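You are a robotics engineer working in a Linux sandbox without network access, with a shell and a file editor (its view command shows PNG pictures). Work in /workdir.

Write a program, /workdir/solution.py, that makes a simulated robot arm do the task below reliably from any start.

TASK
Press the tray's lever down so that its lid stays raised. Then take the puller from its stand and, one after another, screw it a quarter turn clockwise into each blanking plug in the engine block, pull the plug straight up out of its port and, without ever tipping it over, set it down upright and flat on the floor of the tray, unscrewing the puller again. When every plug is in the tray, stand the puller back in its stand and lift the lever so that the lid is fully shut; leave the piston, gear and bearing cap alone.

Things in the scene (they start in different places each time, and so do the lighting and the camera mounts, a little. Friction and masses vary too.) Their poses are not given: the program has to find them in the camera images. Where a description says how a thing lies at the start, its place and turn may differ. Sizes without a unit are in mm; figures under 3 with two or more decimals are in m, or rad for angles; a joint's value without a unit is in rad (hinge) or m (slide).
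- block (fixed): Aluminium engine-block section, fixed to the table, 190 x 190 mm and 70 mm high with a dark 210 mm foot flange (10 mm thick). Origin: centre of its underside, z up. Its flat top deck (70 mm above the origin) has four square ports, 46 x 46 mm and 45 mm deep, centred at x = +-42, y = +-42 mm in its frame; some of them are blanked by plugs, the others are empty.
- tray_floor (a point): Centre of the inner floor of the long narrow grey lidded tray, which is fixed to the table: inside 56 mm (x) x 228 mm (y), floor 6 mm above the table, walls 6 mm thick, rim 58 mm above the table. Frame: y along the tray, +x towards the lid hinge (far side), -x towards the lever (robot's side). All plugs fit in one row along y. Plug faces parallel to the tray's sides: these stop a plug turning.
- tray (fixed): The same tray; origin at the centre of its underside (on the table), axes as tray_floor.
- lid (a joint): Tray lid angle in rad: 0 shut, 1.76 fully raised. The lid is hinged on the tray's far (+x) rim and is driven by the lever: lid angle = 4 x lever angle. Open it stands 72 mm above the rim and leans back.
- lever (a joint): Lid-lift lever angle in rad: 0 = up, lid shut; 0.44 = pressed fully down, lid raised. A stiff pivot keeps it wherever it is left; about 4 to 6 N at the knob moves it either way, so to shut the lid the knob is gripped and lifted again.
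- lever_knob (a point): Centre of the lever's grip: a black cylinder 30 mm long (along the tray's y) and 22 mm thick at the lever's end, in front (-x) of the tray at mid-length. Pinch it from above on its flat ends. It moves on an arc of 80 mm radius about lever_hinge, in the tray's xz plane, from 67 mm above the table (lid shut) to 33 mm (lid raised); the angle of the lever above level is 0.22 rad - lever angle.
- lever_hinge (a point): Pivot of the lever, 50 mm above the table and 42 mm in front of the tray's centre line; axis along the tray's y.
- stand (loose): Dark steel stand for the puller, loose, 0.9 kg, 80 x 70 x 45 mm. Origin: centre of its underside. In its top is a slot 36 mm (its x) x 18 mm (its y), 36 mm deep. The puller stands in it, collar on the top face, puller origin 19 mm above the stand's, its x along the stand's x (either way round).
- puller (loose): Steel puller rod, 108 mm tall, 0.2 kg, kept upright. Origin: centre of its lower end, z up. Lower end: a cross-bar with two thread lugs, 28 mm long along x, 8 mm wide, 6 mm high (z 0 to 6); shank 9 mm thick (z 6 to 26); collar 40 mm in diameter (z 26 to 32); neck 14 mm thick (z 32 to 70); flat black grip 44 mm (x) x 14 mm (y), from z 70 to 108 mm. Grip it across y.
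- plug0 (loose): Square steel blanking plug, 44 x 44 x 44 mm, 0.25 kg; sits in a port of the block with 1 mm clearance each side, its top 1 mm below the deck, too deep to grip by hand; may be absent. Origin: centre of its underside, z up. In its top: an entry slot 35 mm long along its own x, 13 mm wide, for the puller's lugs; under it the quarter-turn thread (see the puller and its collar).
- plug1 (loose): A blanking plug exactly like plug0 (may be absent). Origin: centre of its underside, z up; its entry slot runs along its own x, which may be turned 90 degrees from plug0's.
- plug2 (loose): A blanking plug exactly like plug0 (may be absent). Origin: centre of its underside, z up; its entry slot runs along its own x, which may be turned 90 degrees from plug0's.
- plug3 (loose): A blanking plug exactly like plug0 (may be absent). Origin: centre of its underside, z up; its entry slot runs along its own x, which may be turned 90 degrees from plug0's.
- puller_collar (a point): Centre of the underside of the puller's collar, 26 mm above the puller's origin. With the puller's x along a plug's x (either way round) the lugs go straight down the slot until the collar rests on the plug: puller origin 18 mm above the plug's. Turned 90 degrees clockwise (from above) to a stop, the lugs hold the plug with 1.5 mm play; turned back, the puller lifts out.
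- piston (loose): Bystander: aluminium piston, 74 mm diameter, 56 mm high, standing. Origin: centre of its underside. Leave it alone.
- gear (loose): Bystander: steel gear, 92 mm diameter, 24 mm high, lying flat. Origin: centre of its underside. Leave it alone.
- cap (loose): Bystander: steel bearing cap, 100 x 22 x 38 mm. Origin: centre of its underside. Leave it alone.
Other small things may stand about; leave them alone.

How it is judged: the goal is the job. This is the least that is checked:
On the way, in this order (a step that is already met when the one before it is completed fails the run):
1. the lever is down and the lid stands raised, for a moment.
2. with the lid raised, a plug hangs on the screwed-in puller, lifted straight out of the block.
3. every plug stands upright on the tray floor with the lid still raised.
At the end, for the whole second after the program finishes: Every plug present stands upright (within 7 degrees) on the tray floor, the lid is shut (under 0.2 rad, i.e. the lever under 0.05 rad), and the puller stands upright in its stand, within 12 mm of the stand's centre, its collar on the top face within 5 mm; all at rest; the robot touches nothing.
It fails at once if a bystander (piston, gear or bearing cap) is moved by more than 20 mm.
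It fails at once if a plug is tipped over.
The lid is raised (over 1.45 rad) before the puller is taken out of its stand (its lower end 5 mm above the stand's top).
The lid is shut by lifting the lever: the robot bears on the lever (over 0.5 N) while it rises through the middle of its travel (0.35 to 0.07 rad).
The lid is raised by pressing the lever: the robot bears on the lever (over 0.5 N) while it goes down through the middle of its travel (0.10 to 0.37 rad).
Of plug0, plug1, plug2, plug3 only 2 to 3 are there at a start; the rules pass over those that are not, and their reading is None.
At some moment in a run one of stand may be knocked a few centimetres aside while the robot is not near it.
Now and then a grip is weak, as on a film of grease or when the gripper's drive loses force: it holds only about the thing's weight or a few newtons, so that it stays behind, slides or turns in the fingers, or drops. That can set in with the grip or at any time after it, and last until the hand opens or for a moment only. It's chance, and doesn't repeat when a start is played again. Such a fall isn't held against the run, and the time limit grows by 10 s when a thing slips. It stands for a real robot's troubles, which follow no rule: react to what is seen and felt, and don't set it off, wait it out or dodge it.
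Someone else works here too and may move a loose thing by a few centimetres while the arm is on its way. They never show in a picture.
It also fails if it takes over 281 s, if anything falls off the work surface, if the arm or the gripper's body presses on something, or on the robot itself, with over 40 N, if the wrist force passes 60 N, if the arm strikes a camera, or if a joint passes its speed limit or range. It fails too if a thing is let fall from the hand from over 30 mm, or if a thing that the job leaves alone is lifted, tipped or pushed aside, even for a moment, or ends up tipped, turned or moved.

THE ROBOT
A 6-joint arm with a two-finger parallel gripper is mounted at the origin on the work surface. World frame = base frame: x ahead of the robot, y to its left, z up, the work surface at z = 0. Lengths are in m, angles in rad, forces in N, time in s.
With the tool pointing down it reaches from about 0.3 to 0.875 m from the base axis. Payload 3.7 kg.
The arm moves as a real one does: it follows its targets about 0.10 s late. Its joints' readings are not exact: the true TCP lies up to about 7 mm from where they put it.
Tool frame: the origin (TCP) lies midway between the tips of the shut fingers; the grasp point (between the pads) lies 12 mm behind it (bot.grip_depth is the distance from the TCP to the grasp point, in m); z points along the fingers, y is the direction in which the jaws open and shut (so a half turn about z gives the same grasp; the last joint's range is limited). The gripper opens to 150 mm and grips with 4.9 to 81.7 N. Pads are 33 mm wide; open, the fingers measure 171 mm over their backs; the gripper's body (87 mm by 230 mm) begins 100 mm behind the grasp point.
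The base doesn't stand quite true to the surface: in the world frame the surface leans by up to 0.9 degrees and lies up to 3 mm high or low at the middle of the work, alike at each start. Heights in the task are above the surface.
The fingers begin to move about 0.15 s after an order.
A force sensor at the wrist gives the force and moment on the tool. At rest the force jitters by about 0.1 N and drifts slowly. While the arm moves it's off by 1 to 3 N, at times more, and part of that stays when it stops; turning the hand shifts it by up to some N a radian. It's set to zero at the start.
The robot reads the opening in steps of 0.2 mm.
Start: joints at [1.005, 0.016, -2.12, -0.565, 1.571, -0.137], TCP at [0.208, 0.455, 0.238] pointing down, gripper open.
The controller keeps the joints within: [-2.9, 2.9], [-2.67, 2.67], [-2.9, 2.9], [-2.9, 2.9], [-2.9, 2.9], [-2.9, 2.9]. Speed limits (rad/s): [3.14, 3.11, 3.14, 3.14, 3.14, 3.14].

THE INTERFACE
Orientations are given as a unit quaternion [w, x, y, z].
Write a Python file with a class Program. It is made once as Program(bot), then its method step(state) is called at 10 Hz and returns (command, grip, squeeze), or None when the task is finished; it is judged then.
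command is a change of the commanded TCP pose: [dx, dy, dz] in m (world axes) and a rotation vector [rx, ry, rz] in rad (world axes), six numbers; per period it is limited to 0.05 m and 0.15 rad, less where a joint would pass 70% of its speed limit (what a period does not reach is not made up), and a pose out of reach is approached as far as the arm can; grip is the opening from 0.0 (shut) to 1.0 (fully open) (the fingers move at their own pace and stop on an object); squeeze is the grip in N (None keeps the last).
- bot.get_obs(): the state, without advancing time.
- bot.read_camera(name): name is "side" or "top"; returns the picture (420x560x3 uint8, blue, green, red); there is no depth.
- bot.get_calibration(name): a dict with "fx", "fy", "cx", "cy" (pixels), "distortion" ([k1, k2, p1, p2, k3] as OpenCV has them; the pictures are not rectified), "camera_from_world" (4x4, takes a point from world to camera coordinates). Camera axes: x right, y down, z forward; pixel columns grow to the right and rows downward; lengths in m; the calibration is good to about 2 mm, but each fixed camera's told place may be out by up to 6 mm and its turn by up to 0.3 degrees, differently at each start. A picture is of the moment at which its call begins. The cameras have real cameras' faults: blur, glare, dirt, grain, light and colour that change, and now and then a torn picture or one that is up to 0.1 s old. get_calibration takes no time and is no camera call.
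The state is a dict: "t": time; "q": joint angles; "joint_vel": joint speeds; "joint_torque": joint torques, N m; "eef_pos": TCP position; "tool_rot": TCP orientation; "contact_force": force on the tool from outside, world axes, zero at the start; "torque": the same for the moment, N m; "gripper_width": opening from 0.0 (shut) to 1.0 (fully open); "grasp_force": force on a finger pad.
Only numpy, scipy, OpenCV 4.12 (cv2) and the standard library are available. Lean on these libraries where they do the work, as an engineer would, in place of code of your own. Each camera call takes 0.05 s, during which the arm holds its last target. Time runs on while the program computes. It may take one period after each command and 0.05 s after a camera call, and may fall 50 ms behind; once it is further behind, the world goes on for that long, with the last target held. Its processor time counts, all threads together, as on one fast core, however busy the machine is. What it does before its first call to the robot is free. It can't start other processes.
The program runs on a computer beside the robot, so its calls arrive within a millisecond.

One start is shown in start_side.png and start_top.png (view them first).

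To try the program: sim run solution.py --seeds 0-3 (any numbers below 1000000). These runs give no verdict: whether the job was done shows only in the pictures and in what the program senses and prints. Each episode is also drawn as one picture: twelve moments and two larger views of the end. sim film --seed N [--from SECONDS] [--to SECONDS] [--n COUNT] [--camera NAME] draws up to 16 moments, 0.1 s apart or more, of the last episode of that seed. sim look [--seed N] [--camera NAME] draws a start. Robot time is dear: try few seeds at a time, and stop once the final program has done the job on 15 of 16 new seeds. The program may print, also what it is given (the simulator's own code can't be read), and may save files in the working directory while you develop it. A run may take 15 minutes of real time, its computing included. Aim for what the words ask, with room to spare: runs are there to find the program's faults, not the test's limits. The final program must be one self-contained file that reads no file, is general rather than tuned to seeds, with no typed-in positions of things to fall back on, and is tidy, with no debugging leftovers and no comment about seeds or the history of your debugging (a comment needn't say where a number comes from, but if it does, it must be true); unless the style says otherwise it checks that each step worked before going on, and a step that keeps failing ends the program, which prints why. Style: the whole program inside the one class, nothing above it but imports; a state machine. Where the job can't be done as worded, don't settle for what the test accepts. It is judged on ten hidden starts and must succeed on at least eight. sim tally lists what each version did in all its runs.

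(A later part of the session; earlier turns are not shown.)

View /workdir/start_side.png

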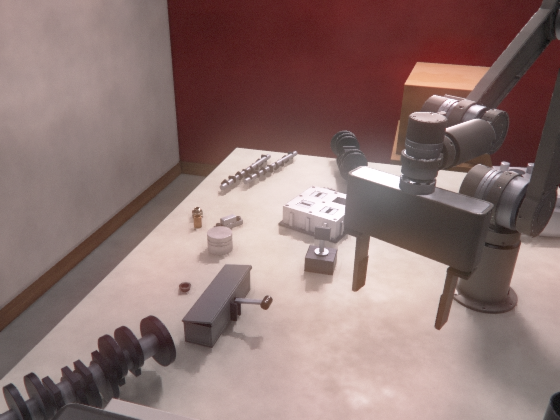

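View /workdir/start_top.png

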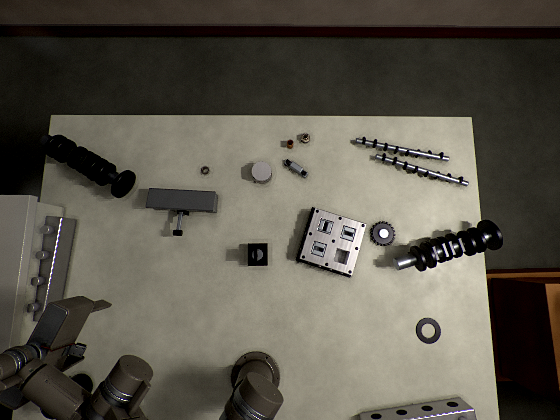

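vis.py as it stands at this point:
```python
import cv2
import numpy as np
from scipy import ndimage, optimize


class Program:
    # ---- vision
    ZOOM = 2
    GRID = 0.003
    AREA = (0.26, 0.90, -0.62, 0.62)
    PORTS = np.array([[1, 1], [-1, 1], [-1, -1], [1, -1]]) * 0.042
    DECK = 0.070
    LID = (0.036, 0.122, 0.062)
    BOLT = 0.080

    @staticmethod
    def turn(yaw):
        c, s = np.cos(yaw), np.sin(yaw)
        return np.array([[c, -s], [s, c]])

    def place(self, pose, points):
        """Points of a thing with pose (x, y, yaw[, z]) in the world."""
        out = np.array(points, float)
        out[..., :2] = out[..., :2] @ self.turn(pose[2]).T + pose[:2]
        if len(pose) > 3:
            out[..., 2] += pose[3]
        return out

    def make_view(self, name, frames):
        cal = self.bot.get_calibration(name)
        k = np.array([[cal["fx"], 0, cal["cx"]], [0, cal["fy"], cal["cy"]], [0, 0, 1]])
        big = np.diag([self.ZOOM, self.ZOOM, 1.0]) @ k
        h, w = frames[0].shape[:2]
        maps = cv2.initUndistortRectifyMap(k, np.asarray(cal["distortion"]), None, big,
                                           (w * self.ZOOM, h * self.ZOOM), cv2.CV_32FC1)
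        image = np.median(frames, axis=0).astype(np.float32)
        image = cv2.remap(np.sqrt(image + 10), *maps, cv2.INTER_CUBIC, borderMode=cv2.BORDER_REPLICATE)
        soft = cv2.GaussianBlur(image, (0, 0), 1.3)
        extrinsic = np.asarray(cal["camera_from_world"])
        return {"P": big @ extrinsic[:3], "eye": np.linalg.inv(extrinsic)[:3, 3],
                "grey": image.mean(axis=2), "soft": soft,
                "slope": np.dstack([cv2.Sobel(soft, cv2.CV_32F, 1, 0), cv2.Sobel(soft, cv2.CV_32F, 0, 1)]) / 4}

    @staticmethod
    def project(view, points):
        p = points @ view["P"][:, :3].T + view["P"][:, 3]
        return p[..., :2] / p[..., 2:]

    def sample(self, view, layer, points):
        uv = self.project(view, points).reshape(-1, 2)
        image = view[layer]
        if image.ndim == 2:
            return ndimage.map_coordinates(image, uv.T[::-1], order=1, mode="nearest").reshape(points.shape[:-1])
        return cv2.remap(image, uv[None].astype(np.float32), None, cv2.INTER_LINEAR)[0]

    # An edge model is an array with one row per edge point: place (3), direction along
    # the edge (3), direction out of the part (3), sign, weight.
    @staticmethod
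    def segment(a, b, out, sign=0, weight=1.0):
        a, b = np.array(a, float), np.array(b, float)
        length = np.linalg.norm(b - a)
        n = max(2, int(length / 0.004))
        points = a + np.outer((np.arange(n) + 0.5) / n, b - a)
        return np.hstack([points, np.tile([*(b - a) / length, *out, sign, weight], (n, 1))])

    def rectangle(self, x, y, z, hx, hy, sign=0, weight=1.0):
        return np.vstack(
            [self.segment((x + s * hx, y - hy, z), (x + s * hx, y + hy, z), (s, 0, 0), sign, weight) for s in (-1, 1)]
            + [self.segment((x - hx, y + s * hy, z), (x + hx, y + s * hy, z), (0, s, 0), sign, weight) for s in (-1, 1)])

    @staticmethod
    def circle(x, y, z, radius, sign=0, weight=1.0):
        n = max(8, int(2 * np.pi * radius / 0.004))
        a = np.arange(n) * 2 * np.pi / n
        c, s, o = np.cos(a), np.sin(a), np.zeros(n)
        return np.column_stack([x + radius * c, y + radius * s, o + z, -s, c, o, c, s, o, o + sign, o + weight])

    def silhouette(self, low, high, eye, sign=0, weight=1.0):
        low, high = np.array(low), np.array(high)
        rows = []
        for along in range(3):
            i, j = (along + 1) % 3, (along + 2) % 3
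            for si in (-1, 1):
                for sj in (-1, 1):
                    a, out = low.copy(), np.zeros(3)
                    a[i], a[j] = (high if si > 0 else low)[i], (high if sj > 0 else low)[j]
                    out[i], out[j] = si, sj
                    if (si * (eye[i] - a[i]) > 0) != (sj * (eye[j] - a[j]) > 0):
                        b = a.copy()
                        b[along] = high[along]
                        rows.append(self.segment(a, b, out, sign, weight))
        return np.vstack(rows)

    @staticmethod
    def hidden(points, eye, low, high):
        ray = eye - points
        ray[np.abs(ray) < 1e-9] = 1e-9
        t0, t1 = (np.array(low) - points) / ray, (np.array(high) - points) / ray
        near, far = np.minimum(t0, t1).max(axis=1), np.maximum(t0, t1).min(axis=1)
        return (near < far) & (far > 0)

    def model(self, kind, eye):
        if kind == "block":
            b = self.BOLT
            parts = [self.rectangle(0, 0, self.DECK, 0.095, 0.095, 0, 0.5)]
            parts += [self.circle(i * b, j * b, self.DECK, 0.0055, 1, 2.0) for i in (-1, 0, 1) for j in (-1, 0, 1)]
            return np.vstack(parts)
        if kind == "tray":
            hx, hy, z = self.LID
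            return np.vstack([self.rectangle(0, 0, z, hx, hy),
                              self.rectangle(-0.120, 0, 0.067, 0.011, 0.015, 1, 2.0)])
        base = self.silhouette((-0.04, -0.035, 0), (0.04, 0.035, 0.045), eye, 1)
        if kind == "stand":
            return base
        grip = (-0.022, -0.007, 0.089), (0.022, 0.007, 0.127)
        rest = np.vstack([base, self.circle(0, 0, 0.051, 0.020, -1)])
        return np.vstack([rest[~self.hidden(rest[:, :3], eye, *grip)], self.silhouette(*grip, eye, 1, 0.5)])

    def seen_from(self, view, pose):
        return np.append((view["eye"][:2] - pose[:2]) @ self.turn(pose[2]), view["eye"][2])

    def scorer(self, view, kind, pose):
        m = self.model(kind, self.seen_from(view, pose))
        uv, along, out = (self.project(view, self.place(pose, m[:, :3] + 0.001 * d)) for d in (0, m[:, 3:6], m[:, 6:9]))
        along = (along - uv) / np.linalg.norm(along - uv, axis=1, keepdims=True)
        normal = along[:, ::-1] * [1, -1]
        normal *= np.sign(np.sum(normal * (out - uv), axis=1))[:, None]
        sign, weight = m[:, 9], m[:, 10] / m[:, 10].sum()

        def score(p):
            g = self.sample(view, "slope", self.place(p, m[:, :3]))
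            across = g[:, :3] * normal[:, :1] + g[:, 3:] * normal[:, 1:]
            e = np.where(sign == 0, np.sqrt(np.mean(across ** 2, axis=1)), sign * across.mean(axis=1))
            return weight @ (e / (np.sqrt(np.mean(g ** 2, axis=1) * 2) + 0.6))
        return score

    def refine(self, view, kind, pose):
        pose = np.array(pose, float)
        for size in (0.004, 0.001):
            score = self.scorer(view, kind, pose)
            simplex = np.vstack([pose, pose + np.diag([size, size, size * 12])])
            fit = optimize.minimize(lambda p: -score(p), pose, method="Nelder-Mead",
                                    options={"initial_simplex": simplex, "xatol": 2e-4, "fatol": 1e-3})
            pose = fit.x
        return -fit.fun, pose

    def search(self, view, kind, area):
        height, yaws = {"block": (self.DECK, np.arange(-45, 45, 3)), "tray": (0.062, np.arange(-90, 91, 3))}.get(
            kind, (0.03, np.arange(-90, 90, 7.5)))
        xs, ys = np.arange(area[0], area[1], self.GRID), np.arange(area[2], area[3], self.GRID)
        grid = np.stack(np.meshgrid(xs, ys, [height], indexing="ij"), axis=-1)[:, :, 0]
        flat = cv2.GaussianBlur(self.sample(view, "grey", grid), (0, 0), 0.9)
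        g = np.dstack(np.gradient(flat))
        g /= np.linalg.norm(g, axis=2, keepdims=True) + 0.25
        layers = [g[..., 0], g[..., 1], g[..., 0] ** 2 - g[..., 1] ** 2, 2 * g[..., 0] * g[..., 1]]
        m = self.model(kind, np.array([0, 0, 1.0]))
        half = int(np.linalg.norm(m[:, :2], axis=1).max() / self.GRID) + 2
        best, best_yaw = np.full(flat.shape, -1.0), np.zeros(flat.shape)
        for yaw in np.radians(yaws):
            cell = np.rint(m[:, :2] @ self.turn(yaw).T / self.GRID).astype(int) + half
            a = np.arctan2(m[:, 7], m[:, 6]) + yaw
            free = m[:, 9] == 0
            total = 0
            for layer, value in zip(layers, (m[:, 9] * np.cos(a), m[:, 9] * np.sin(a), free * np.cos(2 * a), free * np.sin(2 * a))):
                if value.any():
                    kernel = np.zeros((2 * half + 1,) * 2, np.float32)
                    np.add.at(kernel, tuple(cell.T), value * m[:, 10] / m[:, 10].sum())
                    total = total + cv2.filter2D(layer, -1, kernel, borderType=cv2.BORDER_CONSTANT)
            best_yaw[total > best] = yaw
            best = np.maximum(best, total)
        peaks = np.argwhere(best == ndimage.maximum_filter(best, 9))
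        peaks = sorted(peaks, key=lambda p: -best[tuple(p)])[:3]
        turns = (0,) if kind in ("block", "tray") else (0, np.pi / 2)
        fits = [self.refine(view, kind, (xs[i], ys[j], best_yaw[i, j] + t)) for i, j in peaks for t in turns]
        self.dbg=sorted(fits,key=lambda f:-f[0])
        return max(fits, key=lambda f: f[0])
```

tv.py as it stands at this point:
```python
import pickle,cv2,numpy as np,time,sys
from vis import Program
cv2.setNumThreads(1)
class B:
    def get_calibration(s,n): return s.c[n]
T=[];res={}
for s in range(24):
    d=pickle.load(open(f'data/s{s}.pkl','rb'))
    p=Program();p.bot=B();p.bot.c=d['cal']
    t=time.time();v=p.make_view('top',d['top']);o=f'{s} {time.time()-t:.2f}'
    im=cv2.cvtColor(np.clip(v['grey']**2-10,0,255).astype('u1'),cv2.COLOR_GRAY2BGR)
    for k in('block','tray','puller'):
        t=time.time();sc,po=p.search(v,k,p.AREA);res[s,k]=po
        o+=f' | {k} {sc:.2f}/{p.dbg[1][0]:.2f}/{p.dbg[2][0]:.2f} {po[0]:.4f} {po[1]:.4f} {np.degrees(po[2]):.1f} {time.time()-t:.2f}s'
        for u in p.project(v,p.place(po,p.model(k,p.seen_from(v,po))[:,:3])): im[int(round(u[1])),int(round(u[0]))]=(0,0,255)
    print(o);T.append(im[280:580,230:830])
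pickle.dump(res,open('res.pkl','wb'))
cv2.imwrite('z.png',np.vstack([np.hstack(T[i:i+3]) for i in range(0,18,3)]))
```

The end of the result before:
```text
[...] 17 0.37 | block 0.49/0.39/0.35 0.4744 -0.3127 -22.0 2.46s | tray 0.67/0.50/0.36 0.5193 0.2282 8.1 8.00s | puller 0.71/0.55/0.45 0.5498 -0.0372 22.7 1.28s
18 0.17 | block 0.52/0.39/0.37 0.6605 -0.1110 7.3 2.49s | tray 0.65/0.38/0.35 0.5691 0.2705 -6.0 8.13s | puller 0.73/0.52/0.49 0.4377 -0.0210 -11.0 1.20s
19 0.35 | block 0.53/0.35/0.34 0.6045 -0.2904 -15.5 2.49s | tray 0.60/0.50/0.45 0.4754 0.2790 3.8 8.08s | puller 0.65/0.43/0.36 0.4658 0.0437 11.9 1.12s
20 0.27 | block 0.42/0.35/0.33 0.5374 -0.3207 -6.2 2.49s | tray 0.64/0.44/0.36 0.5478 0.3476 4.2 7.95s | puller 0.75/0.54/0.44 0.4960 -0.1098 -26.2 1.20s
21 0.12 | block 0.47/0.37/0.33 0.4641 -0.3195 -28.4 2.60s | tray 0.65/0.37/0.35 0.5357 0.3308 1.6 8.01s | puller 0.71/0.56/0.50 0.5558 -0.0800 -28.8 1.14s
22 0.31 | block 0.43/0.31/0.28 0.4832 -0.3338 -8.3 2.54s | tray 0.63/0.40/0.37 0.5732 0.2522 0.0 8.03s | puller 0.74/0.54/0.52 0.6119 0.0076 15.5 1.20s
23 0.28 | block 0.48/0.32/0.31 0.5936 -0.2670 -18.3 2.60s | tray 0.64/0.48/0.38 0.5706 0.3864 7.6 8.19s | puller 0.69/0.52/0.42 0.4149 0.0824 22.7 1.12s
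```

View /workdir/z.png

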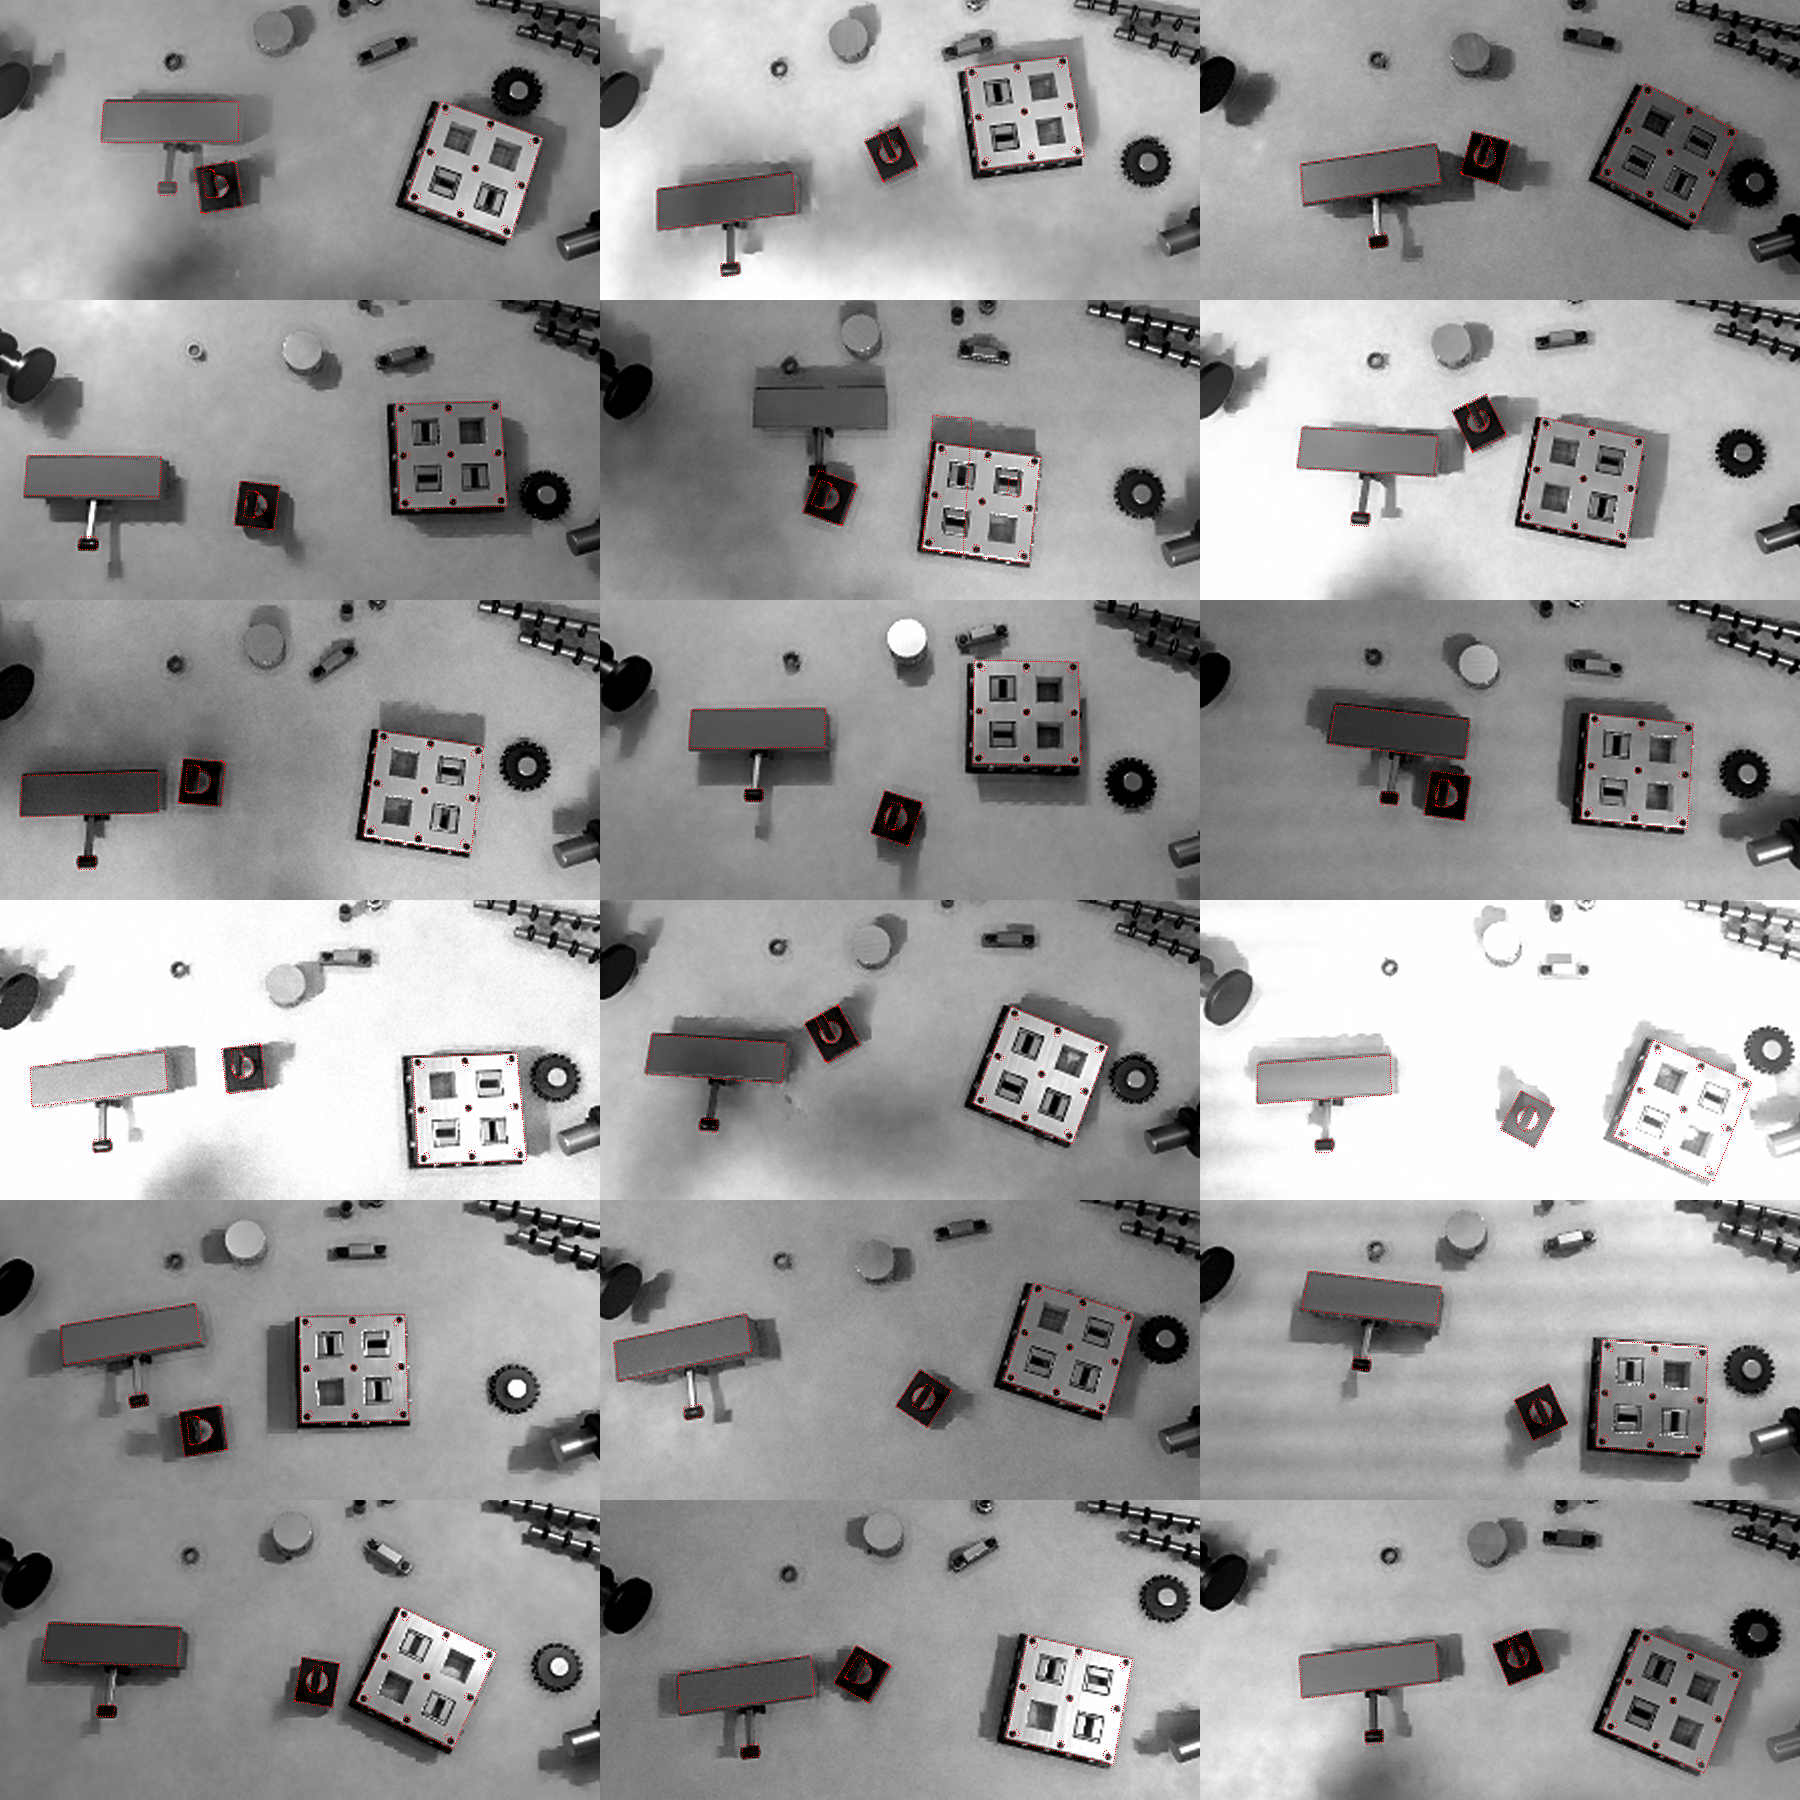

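```bash
cd /workdir; python3 - <<'E'
s=open('vis.py').read()
s=s.replace("from scipy import ndimage","from scipy import fft, ndimage")
s=s.replace("np.arange(-90, 91, 3)","np.arange(-60, 61, 3)").replace("def search(self, view, kind, area):","def search(self, view, kind, area, taken=()):")
a=s.index("        layers = [g");b=s.index("        peaks = np.argwhere")
s=s[:a]+'''        for pose, size in taken:
            g[np.all(np.abs((grid[..., :2] - pose[:2]) @ self.turn(pose[2])) < size, axis=2)] = 0
        m = self.model(kind, np.array([0, 0, 1.0]))
        margin = int(np.linalg.norm(m[:, :2], axis=1).max() / self.GRID) + 2
        shape = [fft.next_fast_len(n + margin, real=True) for n in flat.shape]
        layers = fft.rfft2(np.float32([g[..., 0], g[..., 1], g[..., 0] ** 2 - g[..., 1] ** 2, 2 * g[..., 0] * g[..., 1]]), shape)
        sign, weight = m[:, 9], m[:, 10] / m[:, 10].sum()
        best, best_yaw = np.full(flat.shape, -1.0), np.zeros(flat.shape)
        for yaw in np.radians(yaws):
            cell = np.rint(m[:, :2] @ self.turn(yaw).T / self.GRID).astype(int)
            a = np.arctan2(m[:, 7], m[:, 6]) + yaw
            kernels = np.zeros((4, *shape), np.float32)
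            values = sign * np.cos(a), sign * np.sin(a), (sign == 0) * np.cos(2 * a), (sign == 0) * np.sin(2 * a)
            for kernel, value in zip(kernels, values):
                np.add.at(kernel, tuple(-cell.T), value * weight)
            total = fft.irfft2((layers * fft.rfft2(kernels)).sum(axis=0), shape)[:len(xs), :len(ys)]
            best_yaw[total > best] = yaw
            best = np.maximum(best, total)
'''+s[b:]
open('vis.py','w').write(s)
s=open('tv.py').read()
s=s.replace("p.search(v,k,p.AREA)","p.search(v,k,p.AREA,[] if k=='block' else [(res[s,'block'],(.11,.11))])")
open('tv.py','w').write(s)
E
python3 tv.py; cat > avg.py <<'E'
import pickle,cv2,numpy as np
from vis import Program
class B:
    def get_calibration(s,n): return s.c[n]
res=pickle.load(open('res.pkl','rb'))
A={};ports=[]
for s in range(24):
    d=pickle.load(open(f'data/s{s}.pkl','rb'))
    p=Program();p.bot=B();p.bot.c=d['cal'];v=p.make_view('top',d['top'])
    for k,z in(('block',.07),('tray',.062)):
        a=np.arange(-300,301)*.0005
        g=np.stack(np.meshgrid(a,a,[z],indexing='ij'),-1)[:,:,0]
        im=p.sample(v,'grey',p.place(res[s,k],g));A.setdefault(k,[]).append(im)
    im=A['block'][-1]
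    ports.append(cv2.resize((im**2-10).clip(0,255)[140:460,140:460],(240,240)))
    sv=p.make_view('side',d['side'])
    po=res[s,'puller']; f=p.refine(sv,'puller',po)
    print(s,round(f[0],2),((f[1]-po)*[1000,1000,57]).round(1), 'knob-stand',(((p.place(res[s,'tray'],[-.12,0,0])[:2]-po[:2]))*1000).round())
M={k:np.mean(A[k],0) for k in A}
t=M['tray'];b=M['block']
def pk(pr,lo,hi):
    g=np.abs(np.gradient(pr));return (np.argmax(g[lo:hi])+lo-300)*.5
print('lid x',pk(t[:,100:250].mean(1),200,260),pk(t[:,100:250].mean(1),340,400),'y',pk(t[260:340].mean(0),30,90),pk(t[260:340].mean(0),510,570))
print('knob x',pk(t[:,278:285].mean(1),20,55),pk(t[:,278:285].mean(1),65,100),'y',pk(t[50:70].mean(0),250,290),pk(t[50:70].mean(0),310,350))
for i in(-1,0,1):
  for j in(-1,0,1):
    w=b[300+160*i-14:300+160*i+15,300+160*j-14:300+160*j+15];w=np.clip(np.percentile(w,50)-w,0,None)
    from scipy import ndimage
    print(i,j,((np.array(ndimage.center_of_mass(w))-14)*.5).round(2))
top=np.hstack([cv2.normalize(M[k],None,0,255,cv2.NORM_MINMAX) for k in M]);top=np.pad(top,((0,0),(0,1440-top.shape[1])))
cv2.imwrite('z.png',np.vstack([top]+[np.hstack(ports[i:i+6]) for i in range(0,24,6)]))
E
python3 avg.py
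```

View /workdir/z.png

```text
0 0.40 | block 0.52/0.35/0.34 0.5390 -0.3441 -20.8 0.29s | tray 0.48/0.43/0.34 0.6281 0.1972 0.2 0.31s | puller 0.61/0.51/0.39 0.5131 0.1146 9.9 0.23s
1 0.43 | block 0.51/0.38/0.35 0.6367 -0.2466 6.1 0.27s | tray 0.60/0.36/0.31 0.4857 0.2937 5.6 0.31s | puller 0.72/0.53/0.49 0.5716 -0.0000 24.1 0.24s
2 0.14 | block 0.41/0.36/0.33 0.5769 -0.3419 -26.5 0.24s | tray 0.68/0.42/0.37 0.5299 0.1991 9.7 0.45s | puller 0.65/0.50/0.47 0.5668 -0.0055 -14.4 0.42s
3 0.29 | block 0.45/0.37/0.30 0.5509 -0.2820 2.8 0.24s | tray 0.65/0.39/0.37 0.4981 0.3644 1.1 0.33s | puller 0.69/0.52/0.44 0.4523 0.0696 -5.7 0.26s
4 0.12 | block 0.53/0.35/0.34 0.4805 -0.1638 -7.2 0.28s | tray 0.48/0.38/0.33 0.6503 0.1338 1.0 0.30s | puller 0.60/0.56/0.49 0.4882 0.1150 -19.4 0.25s
5 0.19 | block 0.51/0.34/0.32 0.5097 -0.1777 -12.4 0.23s | tray 0.64/0.38/0.33 0.5650 0.2058 -4.6 0.28s | puller 0.70/0.53/0.48 0.6212 0.0089 26.0 0.23s
6 0.21 | block 0.46/0.33/0.32 0.5068 -0.2592 -8.0 0.31s | tray 0.67/0.43/0.36 0.4933 0.3350 2.5 0.32s | puller 0.66/0.56/0.50 0.5196 0.1436 -3.0 0.39s
7 0.33 | block 0.47/0.34/0.34 0.6425 -0.2377 0.4 0.22s | tray 0.66/0.48/0.36 0.6011 0.2474 2.2 0.30s | puller 0.69/0.52/0.44 0.4487 -0.0086 -16.9 0.24s
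8 0.26 | block 0.44/0.35/0.34 0.5398 -0.2907 -4.2 0.24s | tray 0.59/0.38/0.36 0.5985 0.1383 -5.2 0.28s | puller 0.65/0.53/0.45 0.4885 0.0516 -7.0 0.24s
9 0.12 | block 0.51/0.40/0.33 0.4699 -0.3248 0.6 0.24s | tray 0.61/0.44/0.31 0.5417 0.3392 5.8 0.28s | puller 0.66/0.52/0.47 0.5565 0.0811 6.7 0.25s
10 0.22 | block 0.56/0.42/0.41 0.5124 -0.2955 -20.8 0.23s | tray 0.62/0.35/0.32 0.5263 0.2936 -2.4 0.29s | puller 0.72/0.53/0.51 0.5816 0.0909 31.3 0.29s
11 0.12 | block 0.36/0.28/0.25 0.4592 -0.3394 -24.3 0.29s | tray 0.63/0.29/0.28 0.5178 0.3096 3.6 0.33s | puller 0.62/0.46/0.41 0.4444 -0.0612 -27.6 0.31s
12 0.21 | block 0.47/0.34/0.33 0.5395 -0.1275 1.3 0.25s | tray 0.61/0.39/0.37 0.5997 0.2740 9.9 0.33s | puller 0.66/0.47/0.33 0.4279 0.1438 9.6 0.24s
13 0.14 | block 0.43/0.34/0.31 0.5702 -0.3274 -18.5 0.26s | tray 0.61/0.42/0.39 0.5803 0.3758 12.1 0.35s | puller 0.70/0.55/0.42 0.4832 -0.0625 -34.2 0.23s
14 0.13 | block 0.44/0.33/0.31 0.4735 -0.3052 -2.7 0.25s | tray 0.62/0.39/0.38 0.6404 0.2043 -5.3 0.34s | puller 0.67/0.56/0.52 0.4421 -0.1076 26.1 0.25s
15 0.12 | block 0.50/0.40/0.33 0.5130 -0.2381 -25.3 0.24s | tray 0.63/0.36/0.35 0.5636 0.3351 -0.3 0.32s | puller 0.73/0.33/0.31 0.5023 -0.0409 -8.6 0.28s
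16 0.41 | block 0.49/0.32/0.31 0.4871 -0.3177 -14.4 0.27s | tray 0.57/0.45/0.36 0.5270 0.2645 6.5 0.32s | puller 0.64/0.55/0.53 0.5440 0.0573 -31.3 0.26s
17 0.28 | block 0.49/0.39/0.35 0.4744 -0.3127 -22.0 0.23s | tray 0.67/0.50/0.34 0.5193 0.2282 8.1 0.28s | puller 0.71/0.55/0.45 0.5498 -0.0372 22.7 0.26s
18 0.13 | block 0.52/0.39/0.37 0.6605 -0.1110 7.3 0.26s | tray 0.65/0.38/0.35 0.5691 0.2705 -6.0 0.29s | puller 0.73/0.52/0.49 0.4377 -0.0210 -11.0 0.25s
19 0.36 | block 0.53/0.35/0.34 0.6045 -0.2904 -15.5 0.24s | tray 0.60/0.50/0.31 0.4754 0.2790 3.8 0.28s | puller 0.65/0.43/0.36 0.4658 0.0437 11.9 0.30s
20 0.28 | block 0.42/0.35/0.33 0.5374 -0.3207 -6.2 0.29s | tray 0.64/0.36/0.34 0.5478 0.3476 4.2 0.31s | puller 0.75/0.54/0.44 0.4960 -0.1098 -26.2 0.28s
21 0.13 | block 0.47/0.37/0.33 0.4641 -0.3195 -28.4 0.26s | tray 0.65/0.37/0.33 0.5357 0.3308 1.6 0.32s | puller 0.71/0.56/0.50 0.5558 -0.0800 -28.8 0.27s
22 0.13 | block 0.43/0.31/0.28 0.4832 -0.3338 -8.3 0.43s | tray 0.63/0.38/0.34 0.5732 0.2522 0.0 0.59s | puller 0.74/0.54/0.52 0.6119 0.0076 15.5 0.45s
23 0.22 | block 0.48/0.32/0.31 0.5936 -0.2670 -18.3 0.46s | tray 0.64/0.36/0.36 0.5706 0.3864 7.6 0.54s | puller 0.69/0.52/0.42 0.4149 0.0824 22.7 0.26s
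0 0.67 [-9.4  5.1  0.3] knob-stand [-5. 82.]
1 0.6 [-0.9 -7.8 -1. ] knob-stand [-205.  282.]
2 0.54 [0.1 9.9 1.1] knob-stand [-155.  184.]
3 0.65 [ 1.2 -6.4  0.3] knob-stand [-74. 293.]
4 0.6 [0.1 8.1 2.6] knob-stand [42. 17.]
5 0.55 [-1.1  2.1 -1. ] knob-stand [-176.  207.]
6 0.54 [ 1.9  0.3 -1.9] knob-stand [-146.  186.]
7 0.67 [6.1 2.5 1.1] knob-stand [ 32. 252.]
8 0.69 [ -3.5 -10.1   0.8] knob-stand [-10.  98.]
9 0.67 [-8.3 17.1 -0.6] knob-stand [-134.  246.]
10 0.5 [-4.6 11.9 -0.8] knob-stand [-175.  208.]
11 0.65 [13.7 -3.  -2.5] knob-stand [-46. 363.]
12 0.56 [ 2.9 -5.3 -0.6] knob-stand [ 54. 110.]
13 0.64 [-5.7 -3.7 -0.8] knob-stand [-20. 413.]
14 0.56 [ 8.1 -9.1 -1.7] knob-stand [ 79. 323.]
15 0.51 [-3.7  1.2  1. ] knob-stand [-59. 377.]
16 0.58 [ 9.6 -8.5  0.4] knob-stand [-136.  194.]
17 0.63 [  7.  -17.4  -0.7] knob-stand [-149.  249.]
18 0.67 [-5.2 12.   1.1] knob-stand [ 12. 304.]
19 0.57 [ 5.1 -8.  -1.3] knob-stand [-110.  227.]
20 0.5 [ 6.8 -3.3 -0.2] knob-stand [-68. 449.]
21 0.65 [-12.1   3.8  -1.7] knob-stand [-140.  407.]
22 0.59 [-2.7  4.3  1.2] knob-stand [-159.  245.]
23 0.7 [-0.8  4.  -1.2] knob-stand [ 37. 288.]
lid x -33.0 41.0 y -135.0 124.0
knob x -132.0 -110.0 y -16.0 17.5
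-1 -1 [-3.49 -3.93]
-1 0 [-3.83 -0.43]
-1 1 [-3.54  3.47]
0 -1 [ 0.55 -4.18]
0 0 [ 0.45 -0.38]
0 1 [0.38 3.83]
1 -1 [ 3.9  -3.88]
1 0 [ 4.15 -0.3 ]
1 1 [3.91 3.63]
[ WARN:0@10.776] global loadsave.cpp:1063 imwrite_ Unsupported depth image for selected encoder is fallbacked to CV_8U.
```

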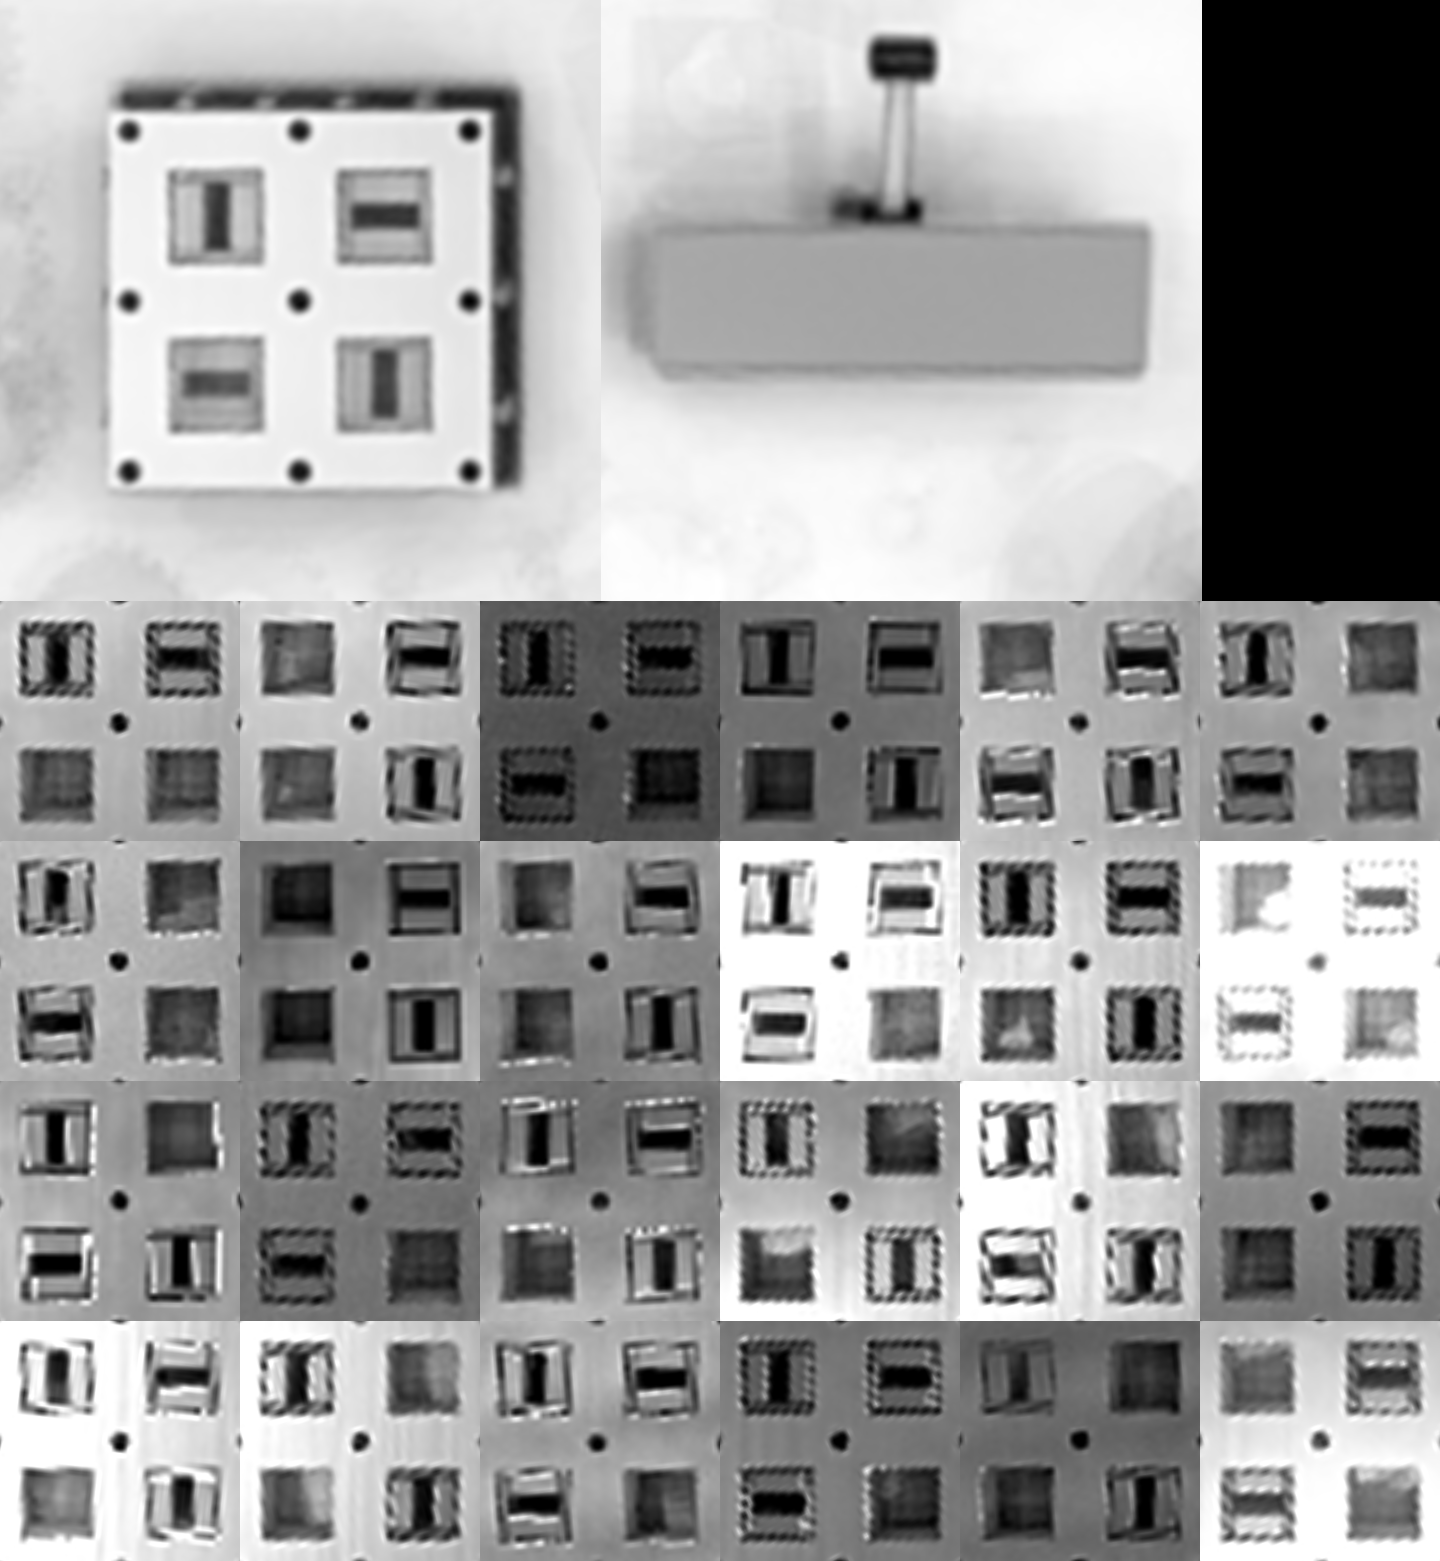

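```bash
cd /workdir; python3 - <<'E'
s=open('vis.py').read()
s=s.replace("BOLT = 0.080","BOLT = 0.085").replace("LID = (0.036, 0.122, 0.062)","LID = (0.002, 0.0, 0.062, 0.037, 0.123)")
s=s.replace('''            hx, hy, z = self.LID
            return np.vstack([self.rectangle(0, 0, z, hx, hy),
''','''            foot = self.rectangle(0, 0, 0, 0.034, 0.120, 0, 0.7)
            foot = foot[~self.hidden(foot[:, :3], eye, (-0.037, -0.125, 0.001), (0.040, 0.125, 0.062))]
            return np.vstack([self.rectangle(*self.LID), foot,
''')
s=s.replace("self.rectangle(0, 0, self.DECK, 0.095, 0.095, 0, 0.5)]","self.rectangle(0, 0, self.DECK, 0.095, 0.095, 0, 0.3)]")
s+='''
    def slots(self, view):
        """For each port: how dark a bar along the block's x, and along its y, is."""
        a, b = np.meshgrid(np.linspace(-0.010, 0.010, 9), np.linspace(-0.002, 0.002, 3))
        result = []
        for port in self.PORTS:
            contrast = []
            for axes in ((0, 1), (1, 0)):
                bars = [np.stack([a, b + shift], axis=-1)[..., axes] + port for shift in (0, -0.012, 0.012)]
                middle, left, right = (self.sample(view, "grey", self.place(self.block, np.dstack([bar, 0 * a + self.DECK]))).mean() for bar in bars)
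                contrast.append(min(left, right) / middle - 1)
            result.append(contrast)
        return np.array(result)
'''
open('vis.py','w').write(s)
E
python3 tv.py | cut -c1-200; cat > lid.py <<'E'
import pickle,cv2,numpy as np
from vis import Program
from scipy import optimize
class B:
    def get_calibration(s,n): return s.c[n]
res=pickle.load(open('res.pkl','rb'))
V=[];O=[]
for s in range(24):
    d=pickle.load(open(f'data/s{s}.pkl','rb'))
    p=Program();p.bot=B();p.bot.c=d['cal'];v=p.make_view('top',d['top'])
    p.block=res[s,'block'];print(s,p.slots(v).round(2).tolist(),end=' ')
    po=res[s,'tray'];o=[]
    def prof(ax,r,oth,z):
        a=np.arange(r-.007,r+.007,.00025);b=np.linspace(*oth,30)
        g=np.stack(np.meshgrid(a,b,[z],indexing='ij'),-1)[:,:,0]
        if ax:g=g[...,[1,0,2]]
        pr=p.sample(v,'grey',p.place(po,g)).mean(1);from scipy.ndimage import gaussian_filter1d as G
        return a[np.argmax(np.abs(G(pr,4,order=1)))]*1000
    o=[prof(0,-.036,(.03,.11),.062),prof(0,.038,(-.1,.1),.062),prof(1,-.123,(-.025,.025),.062),prof(1,.123,(-.025,.025),.062),prof(0,-.131,(-.01,.01),.067),prof(0,-.109,(.008,.013),.067),prof(1,-.015,(-.127,-.113),.067),prof(1,.015,(-.127,-.113),.067)]
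    O.append(o);print(np.round(o,1))
print(np.median(O,0))
E
python3 lid.py
```

```text
0 0.56 | block 0.84/0.50/0.50 0.5398 -0.3452 -20.8 0.27s | tray 0.48/0.45/0.34 0.6312 0.1972 0.1 0.32s | puller 0.61/0.51/0.39 0.5131 0.1146 9.9 0.23s
1 0.27 | block 0.80/0.49/0.49 0.6369 -0.2466 6.1 0.32s | tray 0.65/0.36/0.32 0.4841 0.2943 6.3 0.38s | puller 0.72/0.53/0.49 0.5716 -0.0000 24.1 0.23s
2 0.12 | block 0.76/0.50/0.47 0.5774 -0.3425 -26.4 0.25s | tray 0.70/0.41/0.37 0.5283 0.1989 9.6 0.36s | puller 0.65/0.50/0.47 0.5668 -0.0055 -14.4 0.25s
3 0.25 | block 0.80/0.52/0.49 0.5513 -0.2819 2.8 0.32s | tray 0.66/0.40/0.37 0.4956 0.3654 2.0 0.33s | puller 0.69/0.52/0.44 0.4523 0.0696 -5.7 0.27s
4 0.31 | block 0.81/0.49/0.47 0.4810 -0.1644 -7.2 0.49s | tray 0.48/0.37/0.31 0.6472 0.1336 0.6 0.56s | puller 0.60/0.56/0.49 0.4882 0.1150 -19.4 0.32s
5 0.19 | block 0.81/0.50/0.49 0.5103 -0.1790 -12.3 0.42s | tray 0.62/0.41/0.33 0.5670 0.2076 -2.6 0.44s | puller 0.70/0.53/0.48 0.6212 0.0089 26.0 0.47s
6 0.16 | block 0.81/0.51/0.50 0.5067 -0.2598 -8.1 0.33s | tray 0.66/0.41/0.33 0.4948 0.3351 2.5 0.53s | puller 0.66/0.56/0.50 0.5196 0.1436 -3.0 0.36s
7 0.30 | block 0.81/0.51/0.50 0.6426 -0.2378 0.5 0.27s | tray 0.67/0.43/0.36 0.5992 0.2475 2.5 0.32s | puller 0.69/0.52/0.44 0.4487 -0.0086 -16.9 0.24s
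8 0.12 | block 0.81/0.53/0.50 0.5402 -0.2917 -4.1 0.28s | tray 0.61/0.38/0.36 0.6006 0.1409 -5.1 0.31s | puller 0.65/0.53/0.45 0.4885 0.0516 -7.0 0.32s
9 0.12 | block 0.83/0.56/0.49 0.4700 -0.3245 0.7 0.34s | tray 0.63/0.44/0.33 0.5402 0.3389 5.8 0.39s | puller 0.66/0.52/0.47 0.5565 0.0811 6.7 0.38s
10 0.16 | block 0.84/0.51/0.50 0.5130 -0.2956 -20.4 0.32s | tray 0.61/0.35/0.31 0.5284 0.2943 -1.3 0.49s | puller 0.72/0.53/0.51 0.5816 0.0909 31.3 0.40s
11 0.35 | block 0.68/0.45/0.43 0.4589 -0.3411 -24.2 0.36s | tray 0.59/0.30/0.29 0.5192 0.3098 3.5 0.45s | puller 0.62/0.46/0.41 0.4444 -0.0612 -27.6 0.40s
12 0.16 | block 0.80/0.50/0.49 0.5399 -0.1278 1.5 0.36s | tray 0.62/0.40/0.38 0.5984 0.2719 9.7 0.38s | puller 0.66/0.47/0.33 0.4279 0.1438 9.6 0.36s
13 0.19 | block 0.79/0.49/0.49 0.5714 -0.3281 -18.7 0.29s | tray 0.62/0.41/0.39 0.5786 0.3759 12.3 0.42s | puller 0.70/0.55/0.42 0.4832 -0.0625 -34.2 0.28s
14 0.21 | block 0.79/0.48/0.46 0.4735 -0.3054 -2.9 0.37s | tray 0.63/0.38/0.37 0.6385 0.2054 -4.9 0.41s | puller 0.67/0.56/0.52 0.4421 -0.1076 26.1 0.35s
15 0.14 | block 0.83/0.49/0.48 0.5132 -0.2384 -25.1 0.23s | tray 0.64/0.36/0.35 0.5618 0.3356 -0.2 0.31s | puller 0.73/0.33/0.31 0.5023 -0.0409 -8.6 0.27s
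16 0.13 | block 0.81/0.50/0.49 0.4884 -0.3174 -14.6 0.26s | tray 0.59/0.42/0.36 0.5226 0.2643 6.4 0.30s | puller 0.64/0.55/0.53 0.5440 0.0573 -31.3 0.27s
17 0.16 | block 0.79/0.49/0.47 0.4744 -0.3130 -21.9 0.22s | tray 0.65/0.50/0.34 0.5218 0.2292 9.1 0.31s | puller 0.71/0.55/0.45 0.5498 -0.0372 22.7 0.35s
18 0.16 | block 0.82/0.54/0.51 0.6606 -0.1113 7.3 0.30s | tray 0.70/0.38/0.34 0.5671 0.2711 -5.9 0.30s | puller 0.73/0.52/0.49 0.4377 -0.0210 -11.0 0.33s
19 0.25 | block 0.81/0.49/0.49 0.6048 -0.2903 -15.4 0.36s | tray 0.62/0.51/0.33 0.4736 0.2801 4.1 0.32s | puller 0.65/0.43/0.36 0.4658 0.0437 11.9 0.29s
20 0.10 | block 0.79/0.53/0.49 0.5385 -0.3227 -6.4 0.36s | tray 0.63/0.35/0.33 0.5492 0.3474 3.8 0.33s | puller 0.75/0.54/0.44 0.4960 -0.1098 -26.2 0.40s
21 0.14 | block 0.81/0.49/0.48 0.4642 -0.3198 -28.4 0.26s | tray 0.66/0.36/0.33 0.5339 0.3312 1.6 0.30s | puller 0.71/0.56/0.50 0.5558 -0.0800 -28.8 0.24s
22 0.10 | block 0.76/0.48/0.48 0.4828 -0.3338 -8.4 0.24s | tray 0.65/0.34/0.33 0.5752 0.2517 -0.2 0.33s | puller 0.74/0.54/0.52 0.6119 0.0076 15.5 0.26s
23 0.19 | block 0.81/0.52/0.48 0.5932 -0.2669 -18.1 0.24s | tray 0.65/0.36/0.36 0.5690 0.3861 7.5 0.30s | puller 0.69/0.52/0.42 0.4149 0.0824 22.7 0.28s
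0 [[-0.07000000029802322, -0.11999999731779099], [0.029999999329447746, 1.9600000381469727], [2.4100000858306885, 0.019999999552965164], [-0.03999999910593033, -0.10999999940395355]] [ -41.2   39.3 -123.2  122.8 -131.5 -110.2  -16.2   17.5]
1 [[2.9600000381469727, -0.03999999910593033], [-0.05000000074505806, 2.880000114440918], [-0.07999999821186066, -0.05999999865889549], [-0.019999999552965164, -0.07999999821186066]] [ -36.5   40.  -122.5  124.8 -129.  -108.2  -18.2   16.3]
2 [[-0.20999999344348907, 0.05000000074505806], [-0.05000000074505806, 1.6200000047683716], [1.9299999475479126, -0.05000000074505806], [-0.07999999821186066, 1.3700000047683716]] [ -33.5   38.3 -122.8  124.8 -131.5 -112.   -17.5   14. ]
3 [[2.1500000953674316, -0.029999999329447746], [-0.019999999552965164, 2.3499999046325684], [2.200000047683716, -0.019999999552965164], [-0.1599999964237213, -0.20999999344348907]] [ -32.5   39.5 -123.2  122.2 -129.8 -109.2  -17.5   18. ]
4 [[1.149999976158142, -0.15000000596046448], [-0.03999999910593033, 2.009999990463257], [-0.05000000074505806, -0.07000000029802322], [-0.019999999552965164, 1.3700000047683716]] [ -33.5   38.8 -124.8  124.5 -135.8 -104.   -14.7   15. ]
5 [[-0.05999999865889549, -0.07000000029802322], [-0.09000000357627869, -0.09000000357627869], [2.8299999237060547, -0.05999999865889549], [-0.09000000357627869, 1.7200000286102295]] [ -37.2   40.8 -122.   121.5 -129.8 -109.   -14.5   17.8]
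6 [[-0.10000000149011612, -0.07999999821186066], [-0.18000000715255737, -0.10000000149011612], [1.5800000429153442, -0.03999999910593033], [-0.03999999910593033, 2.180000066757202]] [ -37.7   40.  -128.2  123.  -128.8 -109.   -17.    16.5]
7 [[2.7300000190734863, -0.019999999552965164], [-0.009999999776482582, 2.4100000858306885], [-0.1599999964237213, -0.3400000035762787], [-0.25999999046325684, -0.03999999910593033]] [ -32.7   38.5 -122.5  123.2 -130.5 -109.2  -16.    16.5]
8 [[2.8499999046325684, -0.03999999910593033], [-0.05999999865889549, 2.8499999046325684], [0.0, -0.17000000178813934], [-0.029999999329447746, -0.11999999731779099]] [ -37.    40.  -126.   125.5 -130.5 -110.5  -16.7   13.8]
9 [[-0.07000000029802322, -0.09000000357627869], [-0.05000000074505806, 1.190000057220459], [1.559999942779541, -0.03999999910593033], [-0.009999999776482582, 1.2799999713897705]] [ -40.    38.  -121.5  121.8 -130.5 -111.5  -17.5   16.5]
10 [[3.059999942779541, -0.029999999329447746], [-0.03999999910593033, 3.0299999713897705], [2.9800000190734863, 0.019999999552965164], [-0.17000000178813934, -0.10999999940395355]] [ -37.2   39.5 -120.2  124.  -130.2 -109.   -17.    16.3]
11 [[-0.10999999940395355, -0.05999999865889549], [-0.019999999552965164, 0.5400000214576721], [-0.03999999910593033, -0.05999999865889549], [-0.019999999552965164, 0.6100000143051147]] [ -37.5   40.3 -123.   124.2 -128.5 -109.8  -19.    15.8]
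12 [[3.319999933242798, 0.019999999552965164], [-0.12999999523162842, -0.12999999523162842], [3.5299999713897705, -0.03999999910593033], [-0.009999999776482582, 3.2899999618530273]] [ -33.2   37.8 -118.8  123.5 -131.5 -111.   -16.5   16.3]
13 [[-0.009999999776482582, -0.10999999940395355], [-0.05000000074505806, 1.5299999713897705], [2.380000114440918, 0.029999999329447746], [-0.029999999329447746, 1.850000023841858]] [ -31.2   38.5 -123.8  124.8 -131.5 -111.2  -18.7   15.5]
14 [[1.399999976158142, -0.009999999776482582], [0.0, 2.799999952316284], [2.0799999237060547, -0.029999999329447746], [0.0, -0.07000000029802322]] [ -31.5   37.8 -124.8  124.8 -131.2 -111.8  -17.2   15. ]
15 [[0.9200000166893005, -0.009999999776482582], [-0.11999999731779099, -0.12999999523162842], [1.3300000429153442, -0.09000000357627869], [-0.20999999344348907, -0.12999999523162842]] [ -30.7   38.8 -122.   123.5 -131.  -110.2  -19.7   15.3]
16 [[2.369999885559082, -0.029999999329447746], [-0.10999999940395355, -0.11999999731779099], [1.7200000286102295, -0.09000000357627869], [-0.09000000357627869, 0.9300000071525574]] [ -38.    40.3 -128.2  127.8 -128.5 -109.   -15.7   17.3]
17 [[2.140000104904175, -0.029999999329447746], [0.019999999552965164, 2.509999990463257], [-0.07000000029802322, -0.18000000715255737], [-0.019999999552965164, -0.10999999940395355]] [ -37.7   39.8 -123.2  122.2 -130.  -110.5  -15.    17. ]
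18 [[1.25, -0.09000000357627869], [-0.05999999865889549, 1.3300000429153442], [1.1200000047683716, -0.07000000029802322], [-0.15000000596046448, -0.05999999865889549]] [ -37.    40.  -122.8  123.  -128.2 -108.2  -17.2   15.8]
19 [[1.7300000190734863, -0.029999999329447746], [-0.05999999865889549, -0.14000000059604645], [1.5299999713897705, -0.019999999552965164], [-0.05999999865889549, -0.11999999731779099]] [ -36.5   39.  -122.8  124.2 -130.2 -109.8  -18.2   16.3]
20 [[-0.14000000059604645, -0.17000000178813934], [-0.019999999552965164, 3.559999942779541], [2.5199999809265137, -0.05999999865889549], [-0.03999999910593033, 2.7699999809265137]] [ -37.    39.8 -123.   124.2 -130.2 -109.8  -19.2   13.8]
21 [[-0.05999999865889549, -0.23999999463558197], [0.009999999776482582, 2.3499999046325684], [2.180000066757202, 0.019999999552965164], [-0.05999999865889549, 2.2699999809265137]] [ -31.5   38.3 -123.   125.5 -131.2 -112.2  -18.5   15.8]
22 [[2.25, -0.05000000074505806], [-0.10000000149011612, -0.12999999523162842], [0.6200000047683716, -0.07000000029802322], [-0.05000000074505806, -0.2199999988079071]] [ -32.2   39.3 -123.   125.  -131.  -111.2  -17.7   14.5]
23 [[-0.029999999329447746, -0.03999999910593033], [-0.019999999552965164, 0.6899999976158142], [-0.05000000074505806, -0.05999999865889549], [-0.009999999776482582, 0.6600000262260437]] [ -33.5   38.3 -123.   124.8 -131.  -110.   -17.5   16.3]
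[ -36.5     39.25  -123.     124.25  -130.5   -109.875  -17.375   16.25 ]
```

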